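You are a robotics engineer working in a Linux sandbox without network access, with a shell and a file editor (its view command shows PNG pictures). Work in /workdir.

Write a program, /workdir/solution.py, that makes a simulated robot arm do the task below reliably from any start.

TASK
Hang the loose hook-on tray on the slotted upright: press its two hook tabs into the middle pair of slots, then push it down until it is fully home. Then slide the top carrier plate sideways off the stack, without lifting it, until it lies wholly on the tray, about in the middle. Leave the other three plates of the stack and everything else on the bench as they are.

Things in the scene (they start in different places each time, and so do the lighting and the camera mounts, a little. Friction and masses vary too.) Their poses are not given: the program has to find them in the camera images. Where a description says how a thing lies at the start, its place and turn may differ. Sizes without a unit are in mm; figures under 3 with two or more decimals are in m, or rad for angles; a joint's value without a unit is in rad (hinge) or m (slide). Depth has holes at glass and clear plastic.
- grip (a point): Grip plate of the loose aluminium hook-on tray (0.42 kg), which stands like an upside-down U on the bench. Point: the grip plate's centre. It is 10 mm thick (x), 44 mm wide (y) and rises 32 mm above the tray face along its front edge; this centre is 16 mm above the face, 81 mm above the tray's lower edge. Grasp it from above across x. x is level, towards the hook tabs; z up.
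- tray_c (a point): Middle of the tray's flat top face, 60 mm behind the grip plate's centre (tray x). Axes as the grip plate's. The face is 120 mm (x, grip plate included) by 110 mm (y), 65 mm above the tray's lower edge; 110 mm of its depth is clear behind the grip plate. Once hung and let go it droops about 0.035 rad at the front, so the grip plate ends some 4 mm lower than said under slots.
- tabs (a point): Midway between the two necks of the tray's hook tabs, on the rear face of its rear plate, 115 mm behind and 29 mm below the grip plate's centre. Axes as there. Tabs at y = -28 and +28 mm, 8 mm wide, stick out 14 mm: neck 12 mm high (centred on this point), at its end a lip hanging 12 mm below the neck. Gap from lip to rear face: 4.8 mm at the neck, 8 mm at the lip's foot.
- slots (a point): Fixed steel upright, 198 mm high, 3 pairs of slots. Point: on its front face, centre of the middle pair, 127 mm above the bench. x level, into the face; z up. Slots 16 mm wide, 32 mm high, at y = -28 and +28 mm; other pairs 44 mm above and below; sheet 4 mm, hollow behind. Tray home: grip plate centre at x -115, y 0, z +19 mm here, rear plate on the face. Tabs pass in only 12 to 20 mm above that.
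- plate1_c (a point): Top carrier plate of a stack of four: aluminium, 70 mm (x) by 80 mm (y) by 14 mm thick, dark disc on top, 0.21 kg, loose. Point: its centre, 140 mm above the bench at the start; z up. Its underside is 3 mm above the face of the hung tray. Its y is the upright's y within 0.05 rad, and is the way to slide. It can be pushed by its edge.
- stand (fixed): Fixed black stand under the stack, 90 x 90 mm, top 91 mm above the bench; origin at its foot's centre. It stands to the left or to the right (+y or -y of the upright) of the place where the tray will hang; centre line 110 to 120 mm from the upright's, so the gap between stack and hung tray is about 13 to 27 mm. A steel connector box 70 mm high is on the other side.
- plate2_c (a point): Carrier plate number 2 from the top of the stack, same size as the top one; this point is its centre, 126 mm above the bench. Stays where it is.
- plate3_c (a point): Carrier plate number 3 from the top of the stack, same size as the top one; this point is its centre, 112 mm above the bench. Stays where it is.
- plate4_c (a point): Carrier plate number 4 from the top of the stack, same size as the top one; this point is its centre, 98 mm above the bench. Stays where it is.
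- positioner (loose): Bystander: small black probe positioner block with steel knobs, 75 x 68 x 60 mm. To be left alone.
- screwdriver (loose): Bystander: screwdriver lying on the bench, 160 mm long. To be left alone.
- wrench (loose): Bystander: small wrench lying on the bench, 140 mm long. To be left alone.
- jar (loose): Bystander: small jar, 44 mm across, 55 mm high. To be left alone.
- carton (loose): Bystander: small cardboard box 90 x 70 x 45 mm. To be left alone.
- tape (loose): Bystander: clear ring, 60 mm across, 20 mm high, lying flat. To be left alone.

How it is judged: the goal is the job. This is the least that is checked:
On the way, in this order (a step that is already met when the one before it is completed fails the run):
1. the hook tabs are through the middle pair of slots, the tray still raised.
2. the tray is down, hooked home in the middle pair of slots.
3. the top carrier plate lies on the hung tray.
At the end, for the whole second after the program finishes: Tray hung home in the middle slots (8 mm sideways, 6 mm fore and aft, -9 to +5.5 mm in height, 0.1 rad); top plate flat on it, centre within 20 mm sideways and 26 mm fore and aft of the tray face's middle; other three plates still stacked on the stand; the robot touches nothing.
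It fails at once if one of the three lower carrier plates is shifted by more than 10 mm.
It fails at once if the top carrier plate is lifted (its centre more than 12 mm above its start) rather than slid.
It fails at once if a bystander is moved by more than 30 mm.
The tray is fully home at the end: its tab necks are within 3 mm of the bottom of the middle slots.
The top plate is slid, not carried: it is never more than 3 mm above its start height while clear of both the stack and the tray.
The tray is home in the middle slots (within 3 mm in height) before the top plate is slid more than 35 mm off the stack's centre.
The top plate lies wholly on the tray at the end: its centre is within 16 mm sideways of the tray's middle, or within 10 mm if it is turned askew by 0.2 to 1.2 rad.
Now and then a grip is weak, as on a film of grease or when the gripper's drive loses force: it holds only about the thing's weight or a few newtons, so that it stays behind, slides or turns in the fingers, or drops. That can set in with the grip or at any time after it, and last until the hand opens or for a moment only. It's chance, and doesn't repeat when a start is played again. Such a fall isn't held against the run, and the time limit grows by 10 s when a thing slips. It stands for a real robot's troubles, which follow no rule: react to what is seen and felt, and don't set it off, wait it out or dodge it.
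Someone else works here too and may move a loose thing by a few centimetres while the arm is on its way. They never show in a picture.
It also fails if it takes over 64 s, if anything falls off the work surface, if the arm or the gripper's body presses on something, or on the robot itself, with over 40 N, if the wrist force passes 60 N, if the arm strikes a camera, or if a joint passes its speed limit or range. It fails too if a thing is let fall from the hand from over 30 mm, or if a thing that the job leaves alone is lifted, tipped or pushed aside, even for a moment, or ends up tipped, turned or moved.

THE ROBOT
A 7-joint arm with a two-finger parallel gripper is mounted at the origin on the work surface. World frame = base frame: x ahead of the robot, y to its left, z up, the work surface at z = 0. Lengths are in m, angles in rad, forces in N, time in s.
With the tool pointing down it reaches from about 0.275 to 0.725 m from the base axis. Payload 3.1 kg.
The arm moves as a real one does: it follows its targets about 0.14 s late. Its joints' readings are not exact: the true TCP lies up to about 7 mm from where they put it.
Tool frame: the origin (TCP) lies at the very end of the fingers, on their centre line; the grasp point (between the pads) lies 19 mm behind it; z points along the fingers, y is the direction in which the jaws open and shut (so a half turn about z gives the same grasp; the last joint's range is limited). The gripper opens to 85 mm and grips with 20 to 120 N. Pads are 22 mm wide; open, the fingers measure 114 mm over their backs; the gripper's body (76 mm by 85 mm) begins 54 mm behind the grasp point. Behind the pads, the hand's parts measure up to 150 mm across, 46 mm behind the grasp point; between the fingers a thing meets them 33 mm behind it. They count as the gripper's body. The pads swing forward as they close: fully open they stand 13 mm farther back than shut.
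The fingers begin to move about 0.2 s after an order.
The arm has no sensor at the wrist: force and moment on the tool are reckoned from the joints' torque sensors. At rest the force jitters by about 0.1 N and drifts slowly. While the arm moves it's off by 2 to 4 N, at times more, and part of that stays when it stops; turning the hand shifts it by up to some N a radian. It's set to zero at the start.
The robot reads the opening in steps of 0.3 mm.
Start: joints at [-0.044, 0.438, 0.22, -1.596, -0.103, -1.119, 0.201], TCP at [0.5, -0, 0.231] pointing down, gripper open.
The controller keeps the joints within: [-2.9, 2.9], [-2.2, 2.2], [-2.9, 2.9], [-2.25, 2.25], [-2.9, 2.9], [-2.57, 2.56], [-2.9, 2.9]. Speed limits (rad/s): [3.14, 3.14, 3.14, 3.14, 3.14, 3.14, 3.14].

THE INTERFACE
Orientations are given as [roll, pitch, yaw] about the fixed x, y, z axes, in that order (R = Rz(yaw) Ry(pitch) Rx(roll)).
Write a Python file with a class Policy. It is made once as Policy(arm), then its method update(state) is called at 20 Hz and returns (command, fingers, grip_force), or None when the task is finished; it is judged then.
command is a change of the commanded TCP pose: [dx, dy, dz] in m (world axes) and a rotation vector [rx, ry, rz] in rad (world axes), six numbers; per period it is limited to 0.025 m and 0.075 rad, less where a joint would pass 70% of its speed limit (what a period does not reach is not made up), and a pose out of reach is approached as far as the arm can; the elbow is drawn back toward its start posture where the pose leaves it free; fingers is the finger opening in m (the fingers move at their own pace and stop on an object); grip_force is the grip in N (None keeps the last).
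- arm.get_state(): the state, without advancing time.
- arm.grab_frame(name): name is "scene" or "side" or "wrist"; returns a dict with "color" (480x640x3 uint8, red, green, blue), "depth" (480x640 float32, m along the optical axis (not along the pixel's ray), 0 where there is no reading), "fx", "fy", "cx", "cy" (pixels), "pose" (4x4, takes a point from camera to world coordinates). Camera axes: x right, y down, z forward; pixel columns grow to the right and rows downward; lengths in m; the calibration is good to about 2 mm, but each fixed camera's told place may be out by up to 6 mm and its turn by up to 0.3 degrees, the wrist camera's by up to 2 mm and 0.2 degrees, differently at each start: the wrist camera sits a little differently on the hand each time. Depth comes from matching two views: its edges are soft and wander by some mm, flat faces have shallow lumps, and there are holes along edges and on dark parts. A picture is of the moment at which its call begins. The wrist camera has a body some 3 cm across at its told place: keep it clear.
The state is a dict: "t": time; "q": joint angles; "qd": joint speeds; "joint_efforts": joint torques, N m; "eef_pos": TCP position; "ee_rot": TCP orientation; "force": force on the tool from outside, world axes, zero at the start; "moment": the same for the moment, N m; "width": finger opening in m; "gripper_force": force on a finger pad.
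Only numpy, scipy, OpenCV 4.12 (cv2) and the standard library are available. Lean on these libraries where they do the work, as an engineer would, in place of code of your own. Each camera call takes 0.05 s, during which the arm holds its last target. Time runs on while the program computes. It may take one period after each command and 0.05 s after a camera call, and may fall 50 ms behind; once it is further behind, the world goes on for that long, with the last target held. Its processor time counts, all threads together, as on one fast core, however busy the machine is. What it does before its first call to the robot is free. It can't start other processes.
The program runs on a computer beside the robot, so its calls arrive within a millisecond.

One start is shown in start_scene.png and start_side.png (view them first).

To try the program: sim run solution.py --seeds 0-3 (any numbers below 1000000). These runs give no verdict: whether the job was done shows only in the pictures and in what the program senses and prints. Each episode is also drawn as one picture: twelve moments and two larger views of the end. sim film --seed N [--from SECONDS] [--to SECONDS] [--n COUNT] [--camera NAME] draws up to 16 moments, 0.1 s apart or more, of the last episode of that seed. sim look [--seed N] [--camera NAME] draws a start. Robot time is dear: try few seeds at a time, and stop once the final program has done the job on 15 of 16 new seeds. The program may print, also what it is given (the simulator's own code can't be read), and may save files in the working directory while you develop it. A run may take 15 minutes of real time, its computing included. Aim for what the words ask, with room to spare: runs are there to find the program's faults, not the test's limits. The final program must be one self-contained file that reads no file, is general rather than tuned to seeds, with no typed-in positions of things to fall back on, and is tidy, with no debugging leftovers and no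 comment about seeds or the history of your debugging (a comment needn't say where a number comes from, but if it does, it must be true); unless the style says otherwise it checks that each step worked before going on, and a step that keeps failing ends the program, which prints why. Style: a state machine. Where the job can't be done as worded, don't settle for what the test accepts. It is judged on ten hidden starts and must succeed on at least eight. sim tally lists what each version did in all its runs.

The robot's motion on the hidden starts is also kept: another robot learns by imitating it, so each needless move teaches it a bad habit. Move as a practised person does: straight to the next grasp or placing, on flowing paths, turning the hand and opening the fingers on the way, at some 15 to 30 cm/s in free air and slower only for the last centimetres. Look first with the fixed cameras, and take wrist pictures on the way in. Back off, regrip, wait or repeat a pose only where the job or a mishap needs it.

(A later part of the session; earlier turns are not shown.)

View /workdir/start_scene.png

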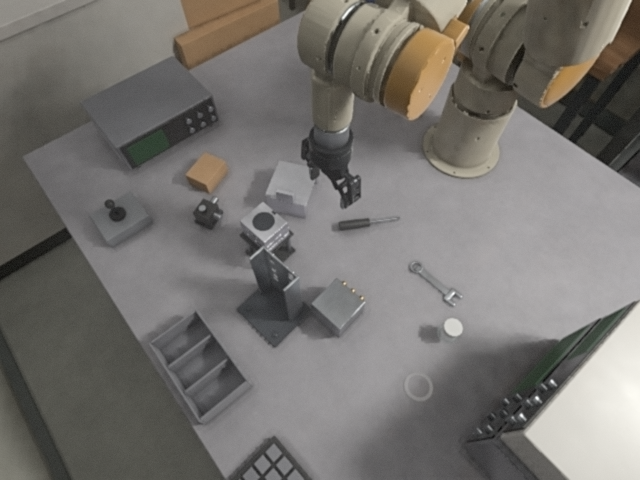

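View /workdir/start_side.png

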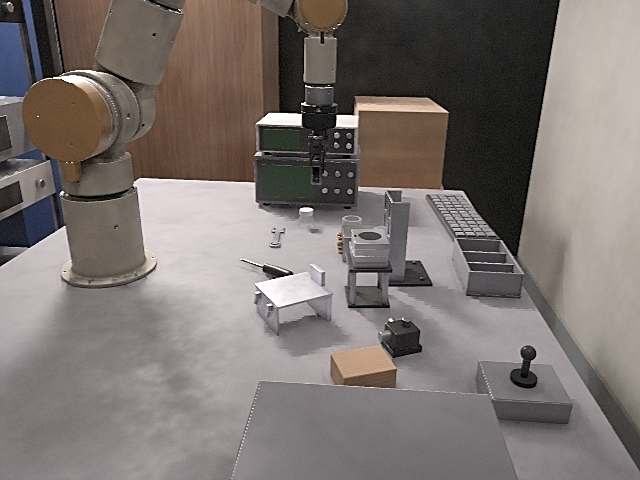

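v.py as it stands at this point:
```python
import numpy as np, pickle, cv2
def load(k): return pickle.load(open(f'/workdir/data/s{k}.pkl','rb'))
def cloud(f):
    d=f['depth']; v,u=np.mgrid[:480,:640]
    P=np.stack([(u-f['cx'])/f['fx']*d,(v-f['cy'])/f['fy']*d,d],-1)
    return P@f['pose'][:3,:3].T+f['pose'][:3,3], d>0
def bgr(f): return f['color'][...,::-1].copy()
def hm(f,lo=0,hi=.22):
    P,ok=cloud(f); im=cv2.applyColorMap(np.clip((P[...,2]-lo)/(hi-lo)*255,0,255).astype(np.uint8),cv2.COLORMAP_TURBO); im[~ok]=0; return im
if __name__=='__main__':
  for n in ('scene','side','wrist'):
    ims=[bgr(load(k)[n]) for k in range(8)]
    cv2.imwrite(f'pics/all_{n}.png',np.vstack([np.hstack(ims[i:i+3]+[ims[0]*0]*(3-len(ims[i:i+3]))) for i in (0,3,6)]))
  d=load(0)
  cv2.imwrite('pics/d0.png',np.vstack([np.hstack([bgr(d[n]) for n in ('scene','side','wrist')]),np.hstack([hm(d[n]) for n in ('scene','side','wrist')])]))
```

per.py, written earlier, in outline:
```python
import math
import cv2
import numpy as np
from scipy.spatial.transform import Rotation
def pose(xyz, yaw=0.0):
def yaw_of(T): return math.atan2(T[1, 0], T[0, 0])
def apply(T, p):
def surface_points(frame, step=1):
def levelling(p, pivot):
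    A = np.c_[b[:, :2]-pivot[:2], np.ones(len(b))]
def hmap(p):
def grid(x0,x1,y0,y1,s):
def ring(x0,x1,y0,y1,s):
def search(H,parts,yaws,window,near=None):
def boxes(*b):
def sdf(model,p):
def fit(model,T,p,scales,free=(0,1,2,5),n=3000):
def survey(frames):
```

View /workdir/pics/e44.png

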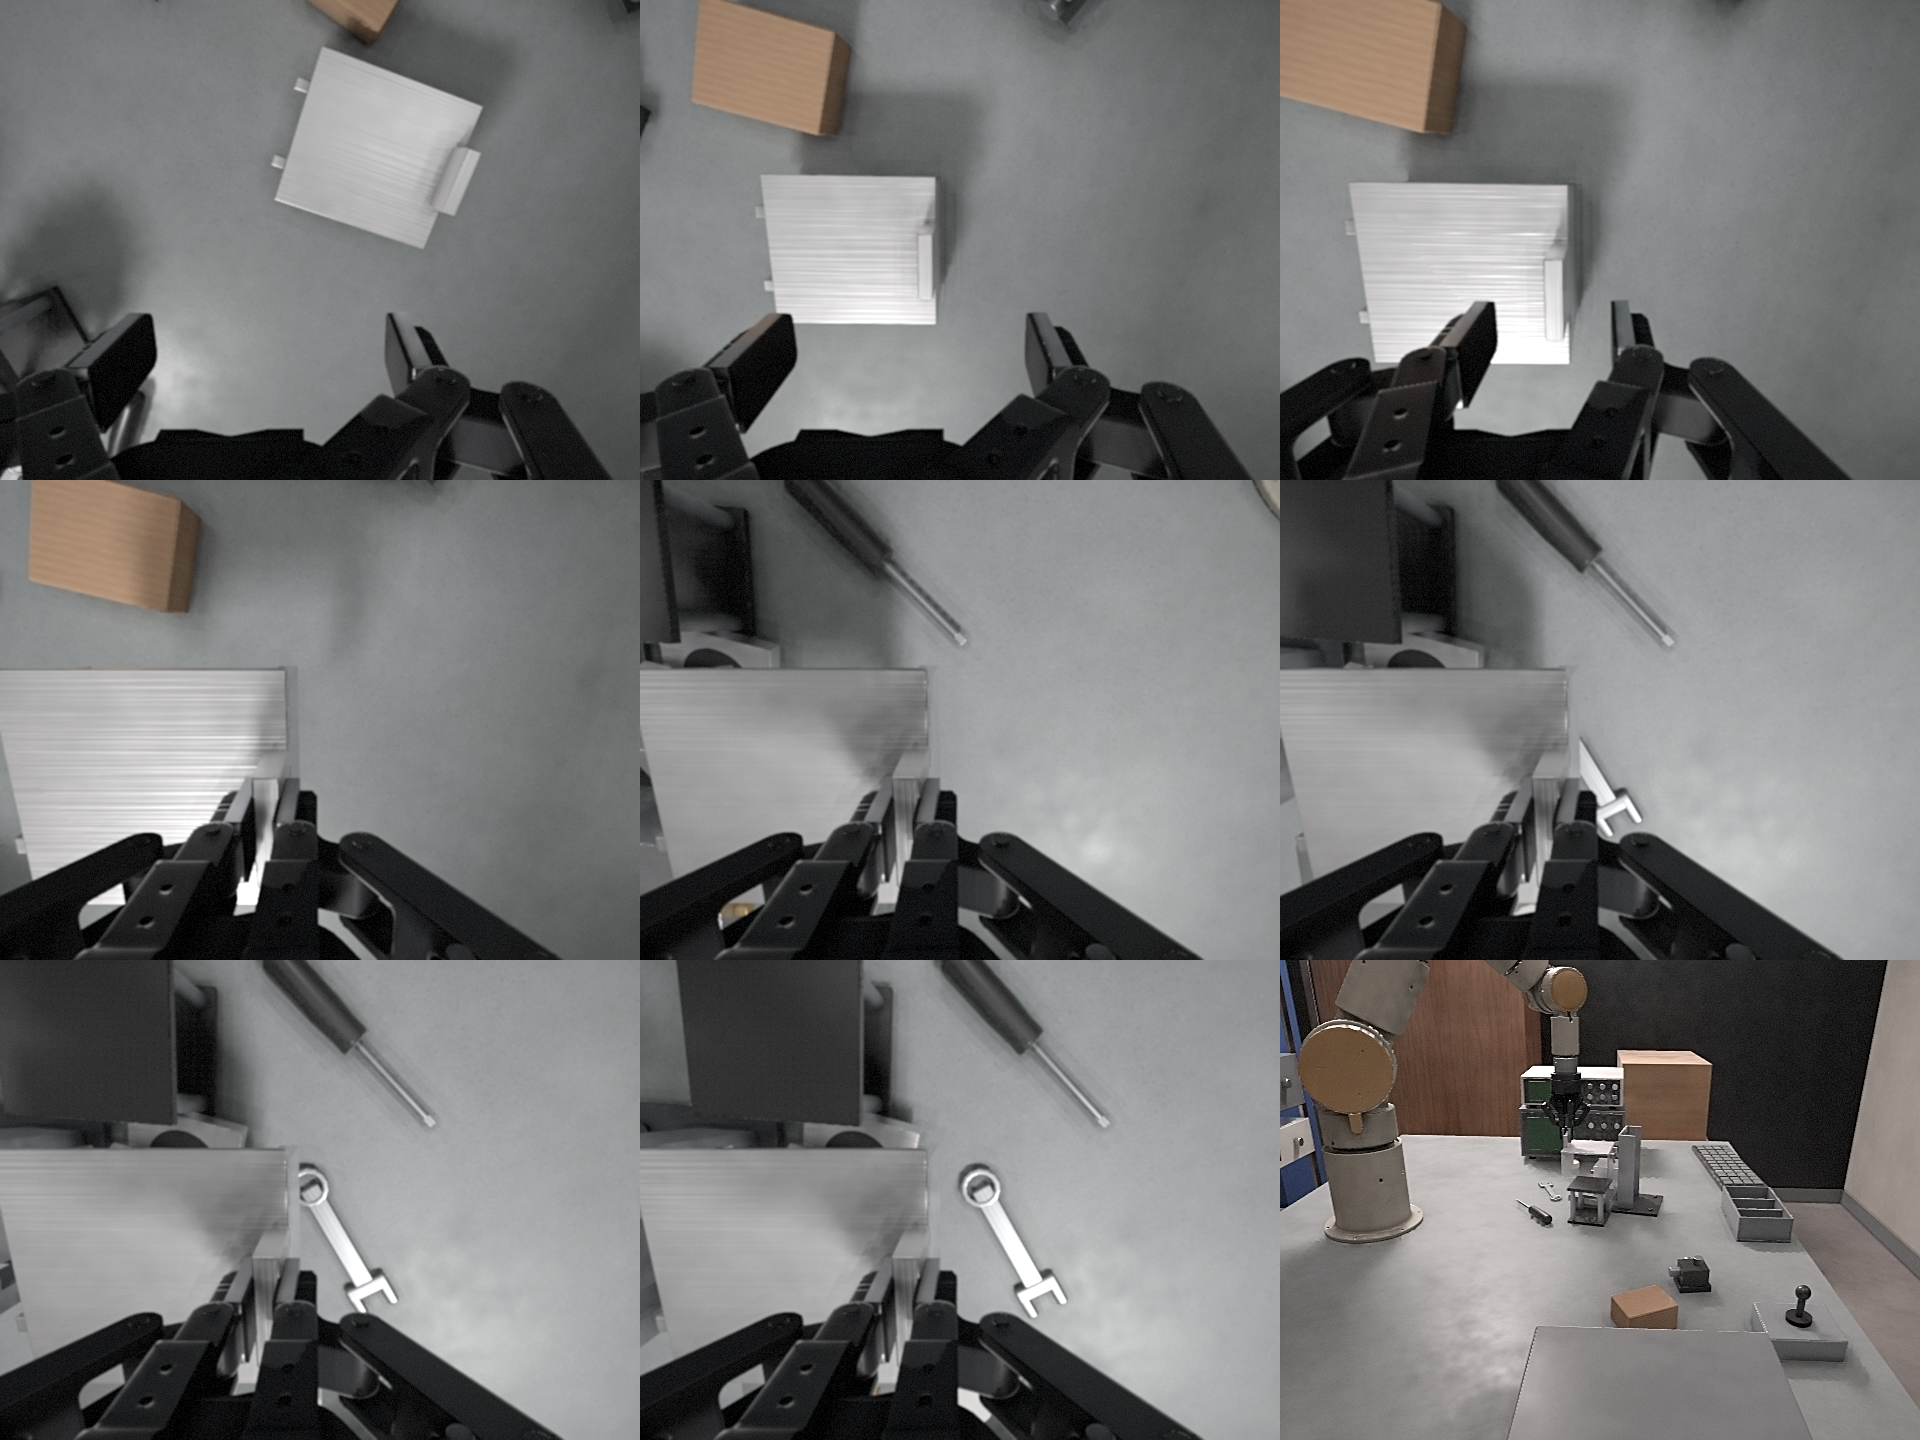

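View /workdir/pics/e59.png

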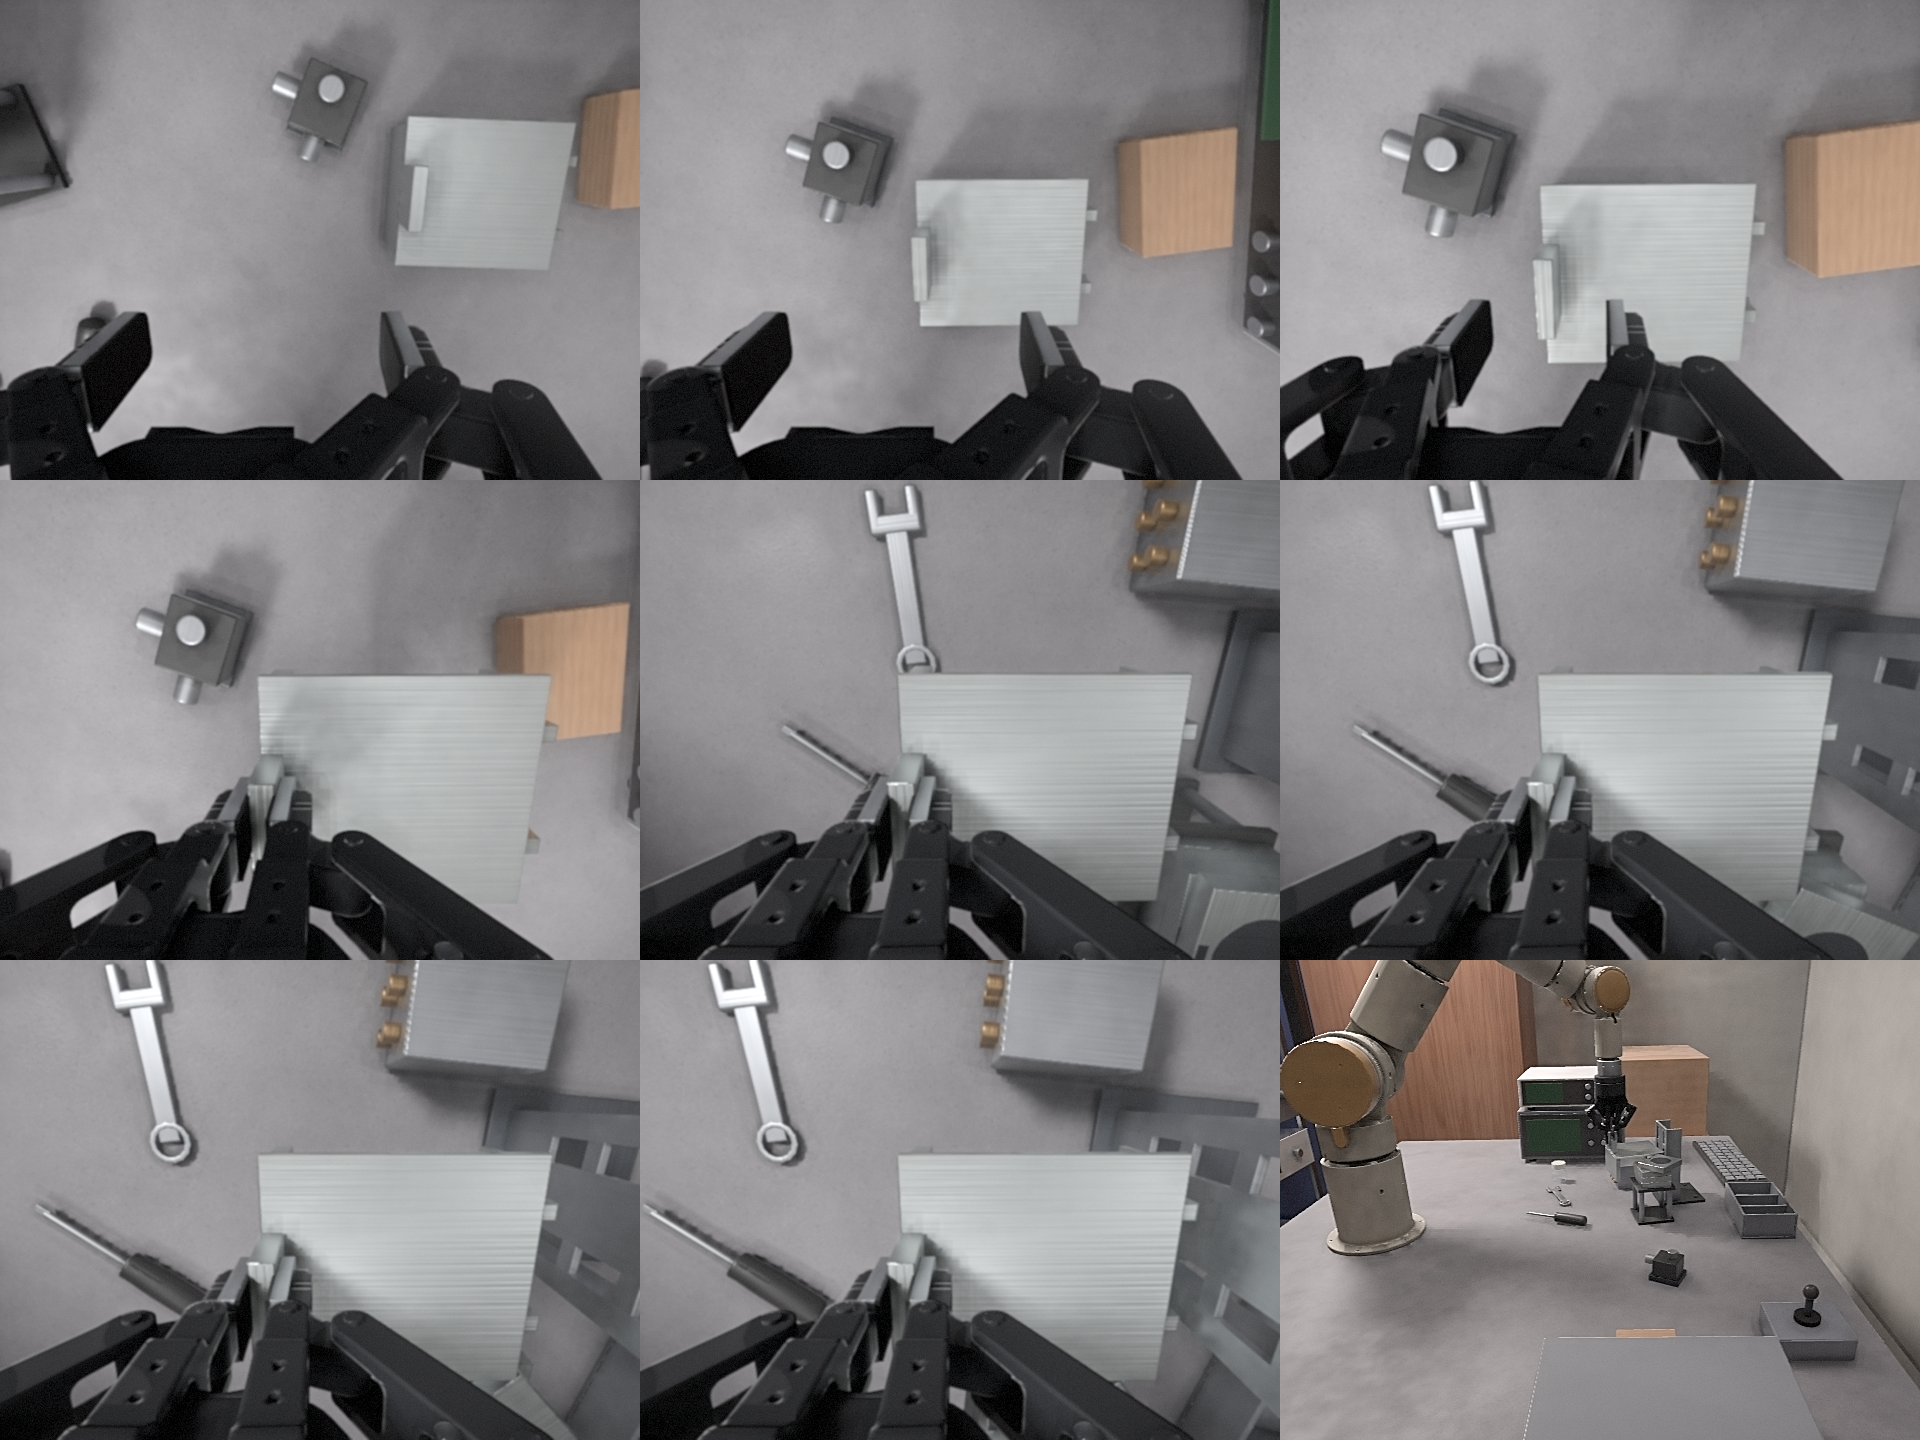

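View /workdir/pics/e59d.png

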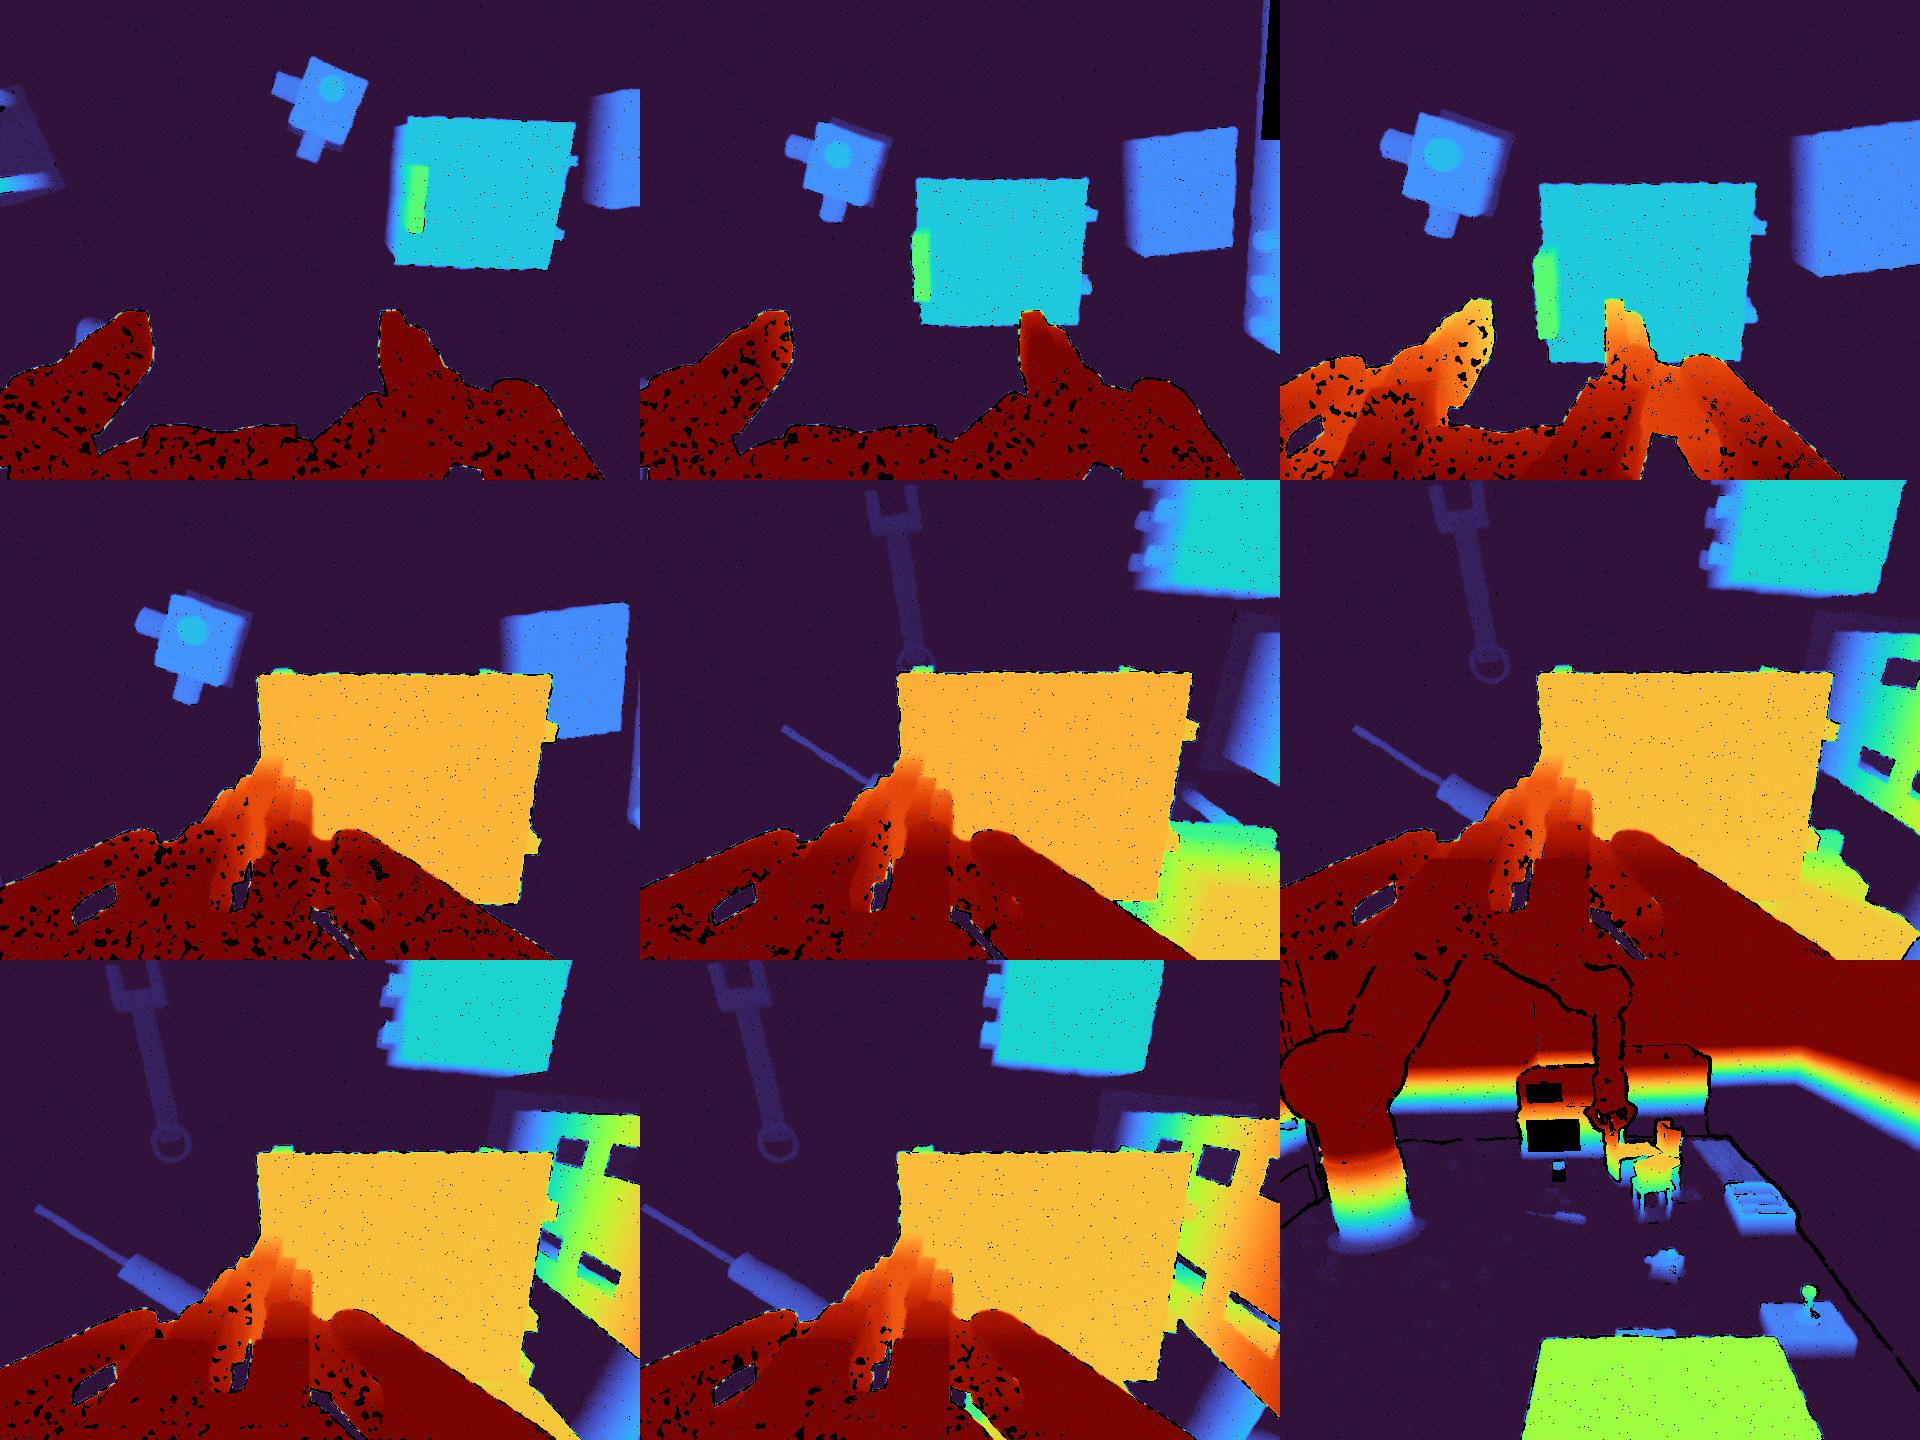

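```bash
cd /workdir; export OPENBLAS_NUM_THREADS=1; cat > t4.py <<'E'
from v import *; from per import *
np.set_printoptions(suppress=True,linewidth=200,precision=1)
def rect(f,T,L,o,a,b,ra,rb,res=.00035):
    A,B=np.meshgrid(np.arange(*ra,res),np.arange(*rb,res))
    p=np.array(o)+A[...,None]*a+B[...,None]*b
    c=apply(inv(L@f['pose'])@T,p.reshape(-1,3)).reshape(p.shape)
    u=(c[...,0]/c[...,2]*f['fx']+f['cx']).astype(np.float32); v=(c[...,1]/c[...,2]*f['fy']+f['cy']).astype(np.float32)
    im=cv2.remap(bgr(f),u,v,1); d=cv2.remap(f['depth'],u,v,0)
    im=np.clip(im*1.5,0,255).astype(np.uint8)
    e=cv2.applyColorMap(np.clip((d-c[...,2])/.03*255+128,0,255).astype(np.uint8),cv2.COLORMAP_TURBO); e[d==0]=0
    for I in(im,e):
      for x in np.arange(-.2,.2,.01):
        i=int(round((x-ra[0])/res)); j=int(round((x-rb[0])/res)); col=(0,0,255) if abs(x)<1e-6 else (0,255,0) if round(x*100)%5==0 else (0,120,120)
        if 0<=i<I.shape[1]: I[::4,i]=col
        if 0<=j<I.shape[0]: I[j,::4]=col
    return np.vstack([im,e])
if __name__=='__main__':
  X,Y,Z=np.eye(3); ims=[]
  est,log,pics=pickle.load(open(f'data/ex59.pkl','rb'))
  for n,st,f in pics:
    if n in('u1','u3'):
        p=surface_points(f); L=levelling(p,st['eef_pos']); p=apply(L,p)
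        U,k=fit(UP,est[1],p,[.012]*6+[.004]*8,(0,1,5)); print(show(U),show(est[1]))
        ims.append(rect(f,U,L,[0,0,0],Y,-Z,(-.08,.08),(-.04,.13)))
  for k,n in((6,'wrist'),(6,'scene')):
    d=load(k); f=d[n]; tray,up,pl,s=survey([d['scene'],d['side']])
    p=surface_points(f); L=levelling(p,d['st']['eef_pos']); p=apply(L,p)
    U,_=fit(UP,up,p,[.012]*6+[.004]*8,(0,1,5)); print(show(U),show(up))
    l=apply(inv(U),p); print('base z',np.median(l[(l[:,0]>.05)&(l[:,0]<.08)&(abs(l[:,1])<.03),2])*1000+127)
    ims.append(rect(f,U,L,[0,0,-.119],Y,X,(-.08,.08),(-.04,.13)))
  cv2.imwrite('pics/r.png',np.hstack(ims))
  est,log,pics=pickle.load(open(f'data/ex44.pkl','rb')); P={n:f for n,st,f in pics}
  cv2.imwrite('pics/r2.png',np.hstack([bgr(P['u3']),hm(P['u3'],-.01,.03),bgr(P['uc'])]))
E
python3 t4.py
```

View /workdir/pics/r.png

View /workdir/pics/r2.png

```text
[674.  207.8 127.    0.    0.   11.3] [682.5 199.1 127.    0.    0.   16.2]
[674.5 206.1 127.    0.    0.   11.1] [682.5 199.1 127.    0.    0.   16.2]
[571.8  50.9 127.    0.    0.   -2.9] [582.4  50.8 127.    0.    0.    0. ]
base z 8.07052024021398
[585.4  52.8 127.    0.    0.   -3.5] [582.4  50.8 127.    0.    0.    0. ]
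base z 7.219140662113546
```

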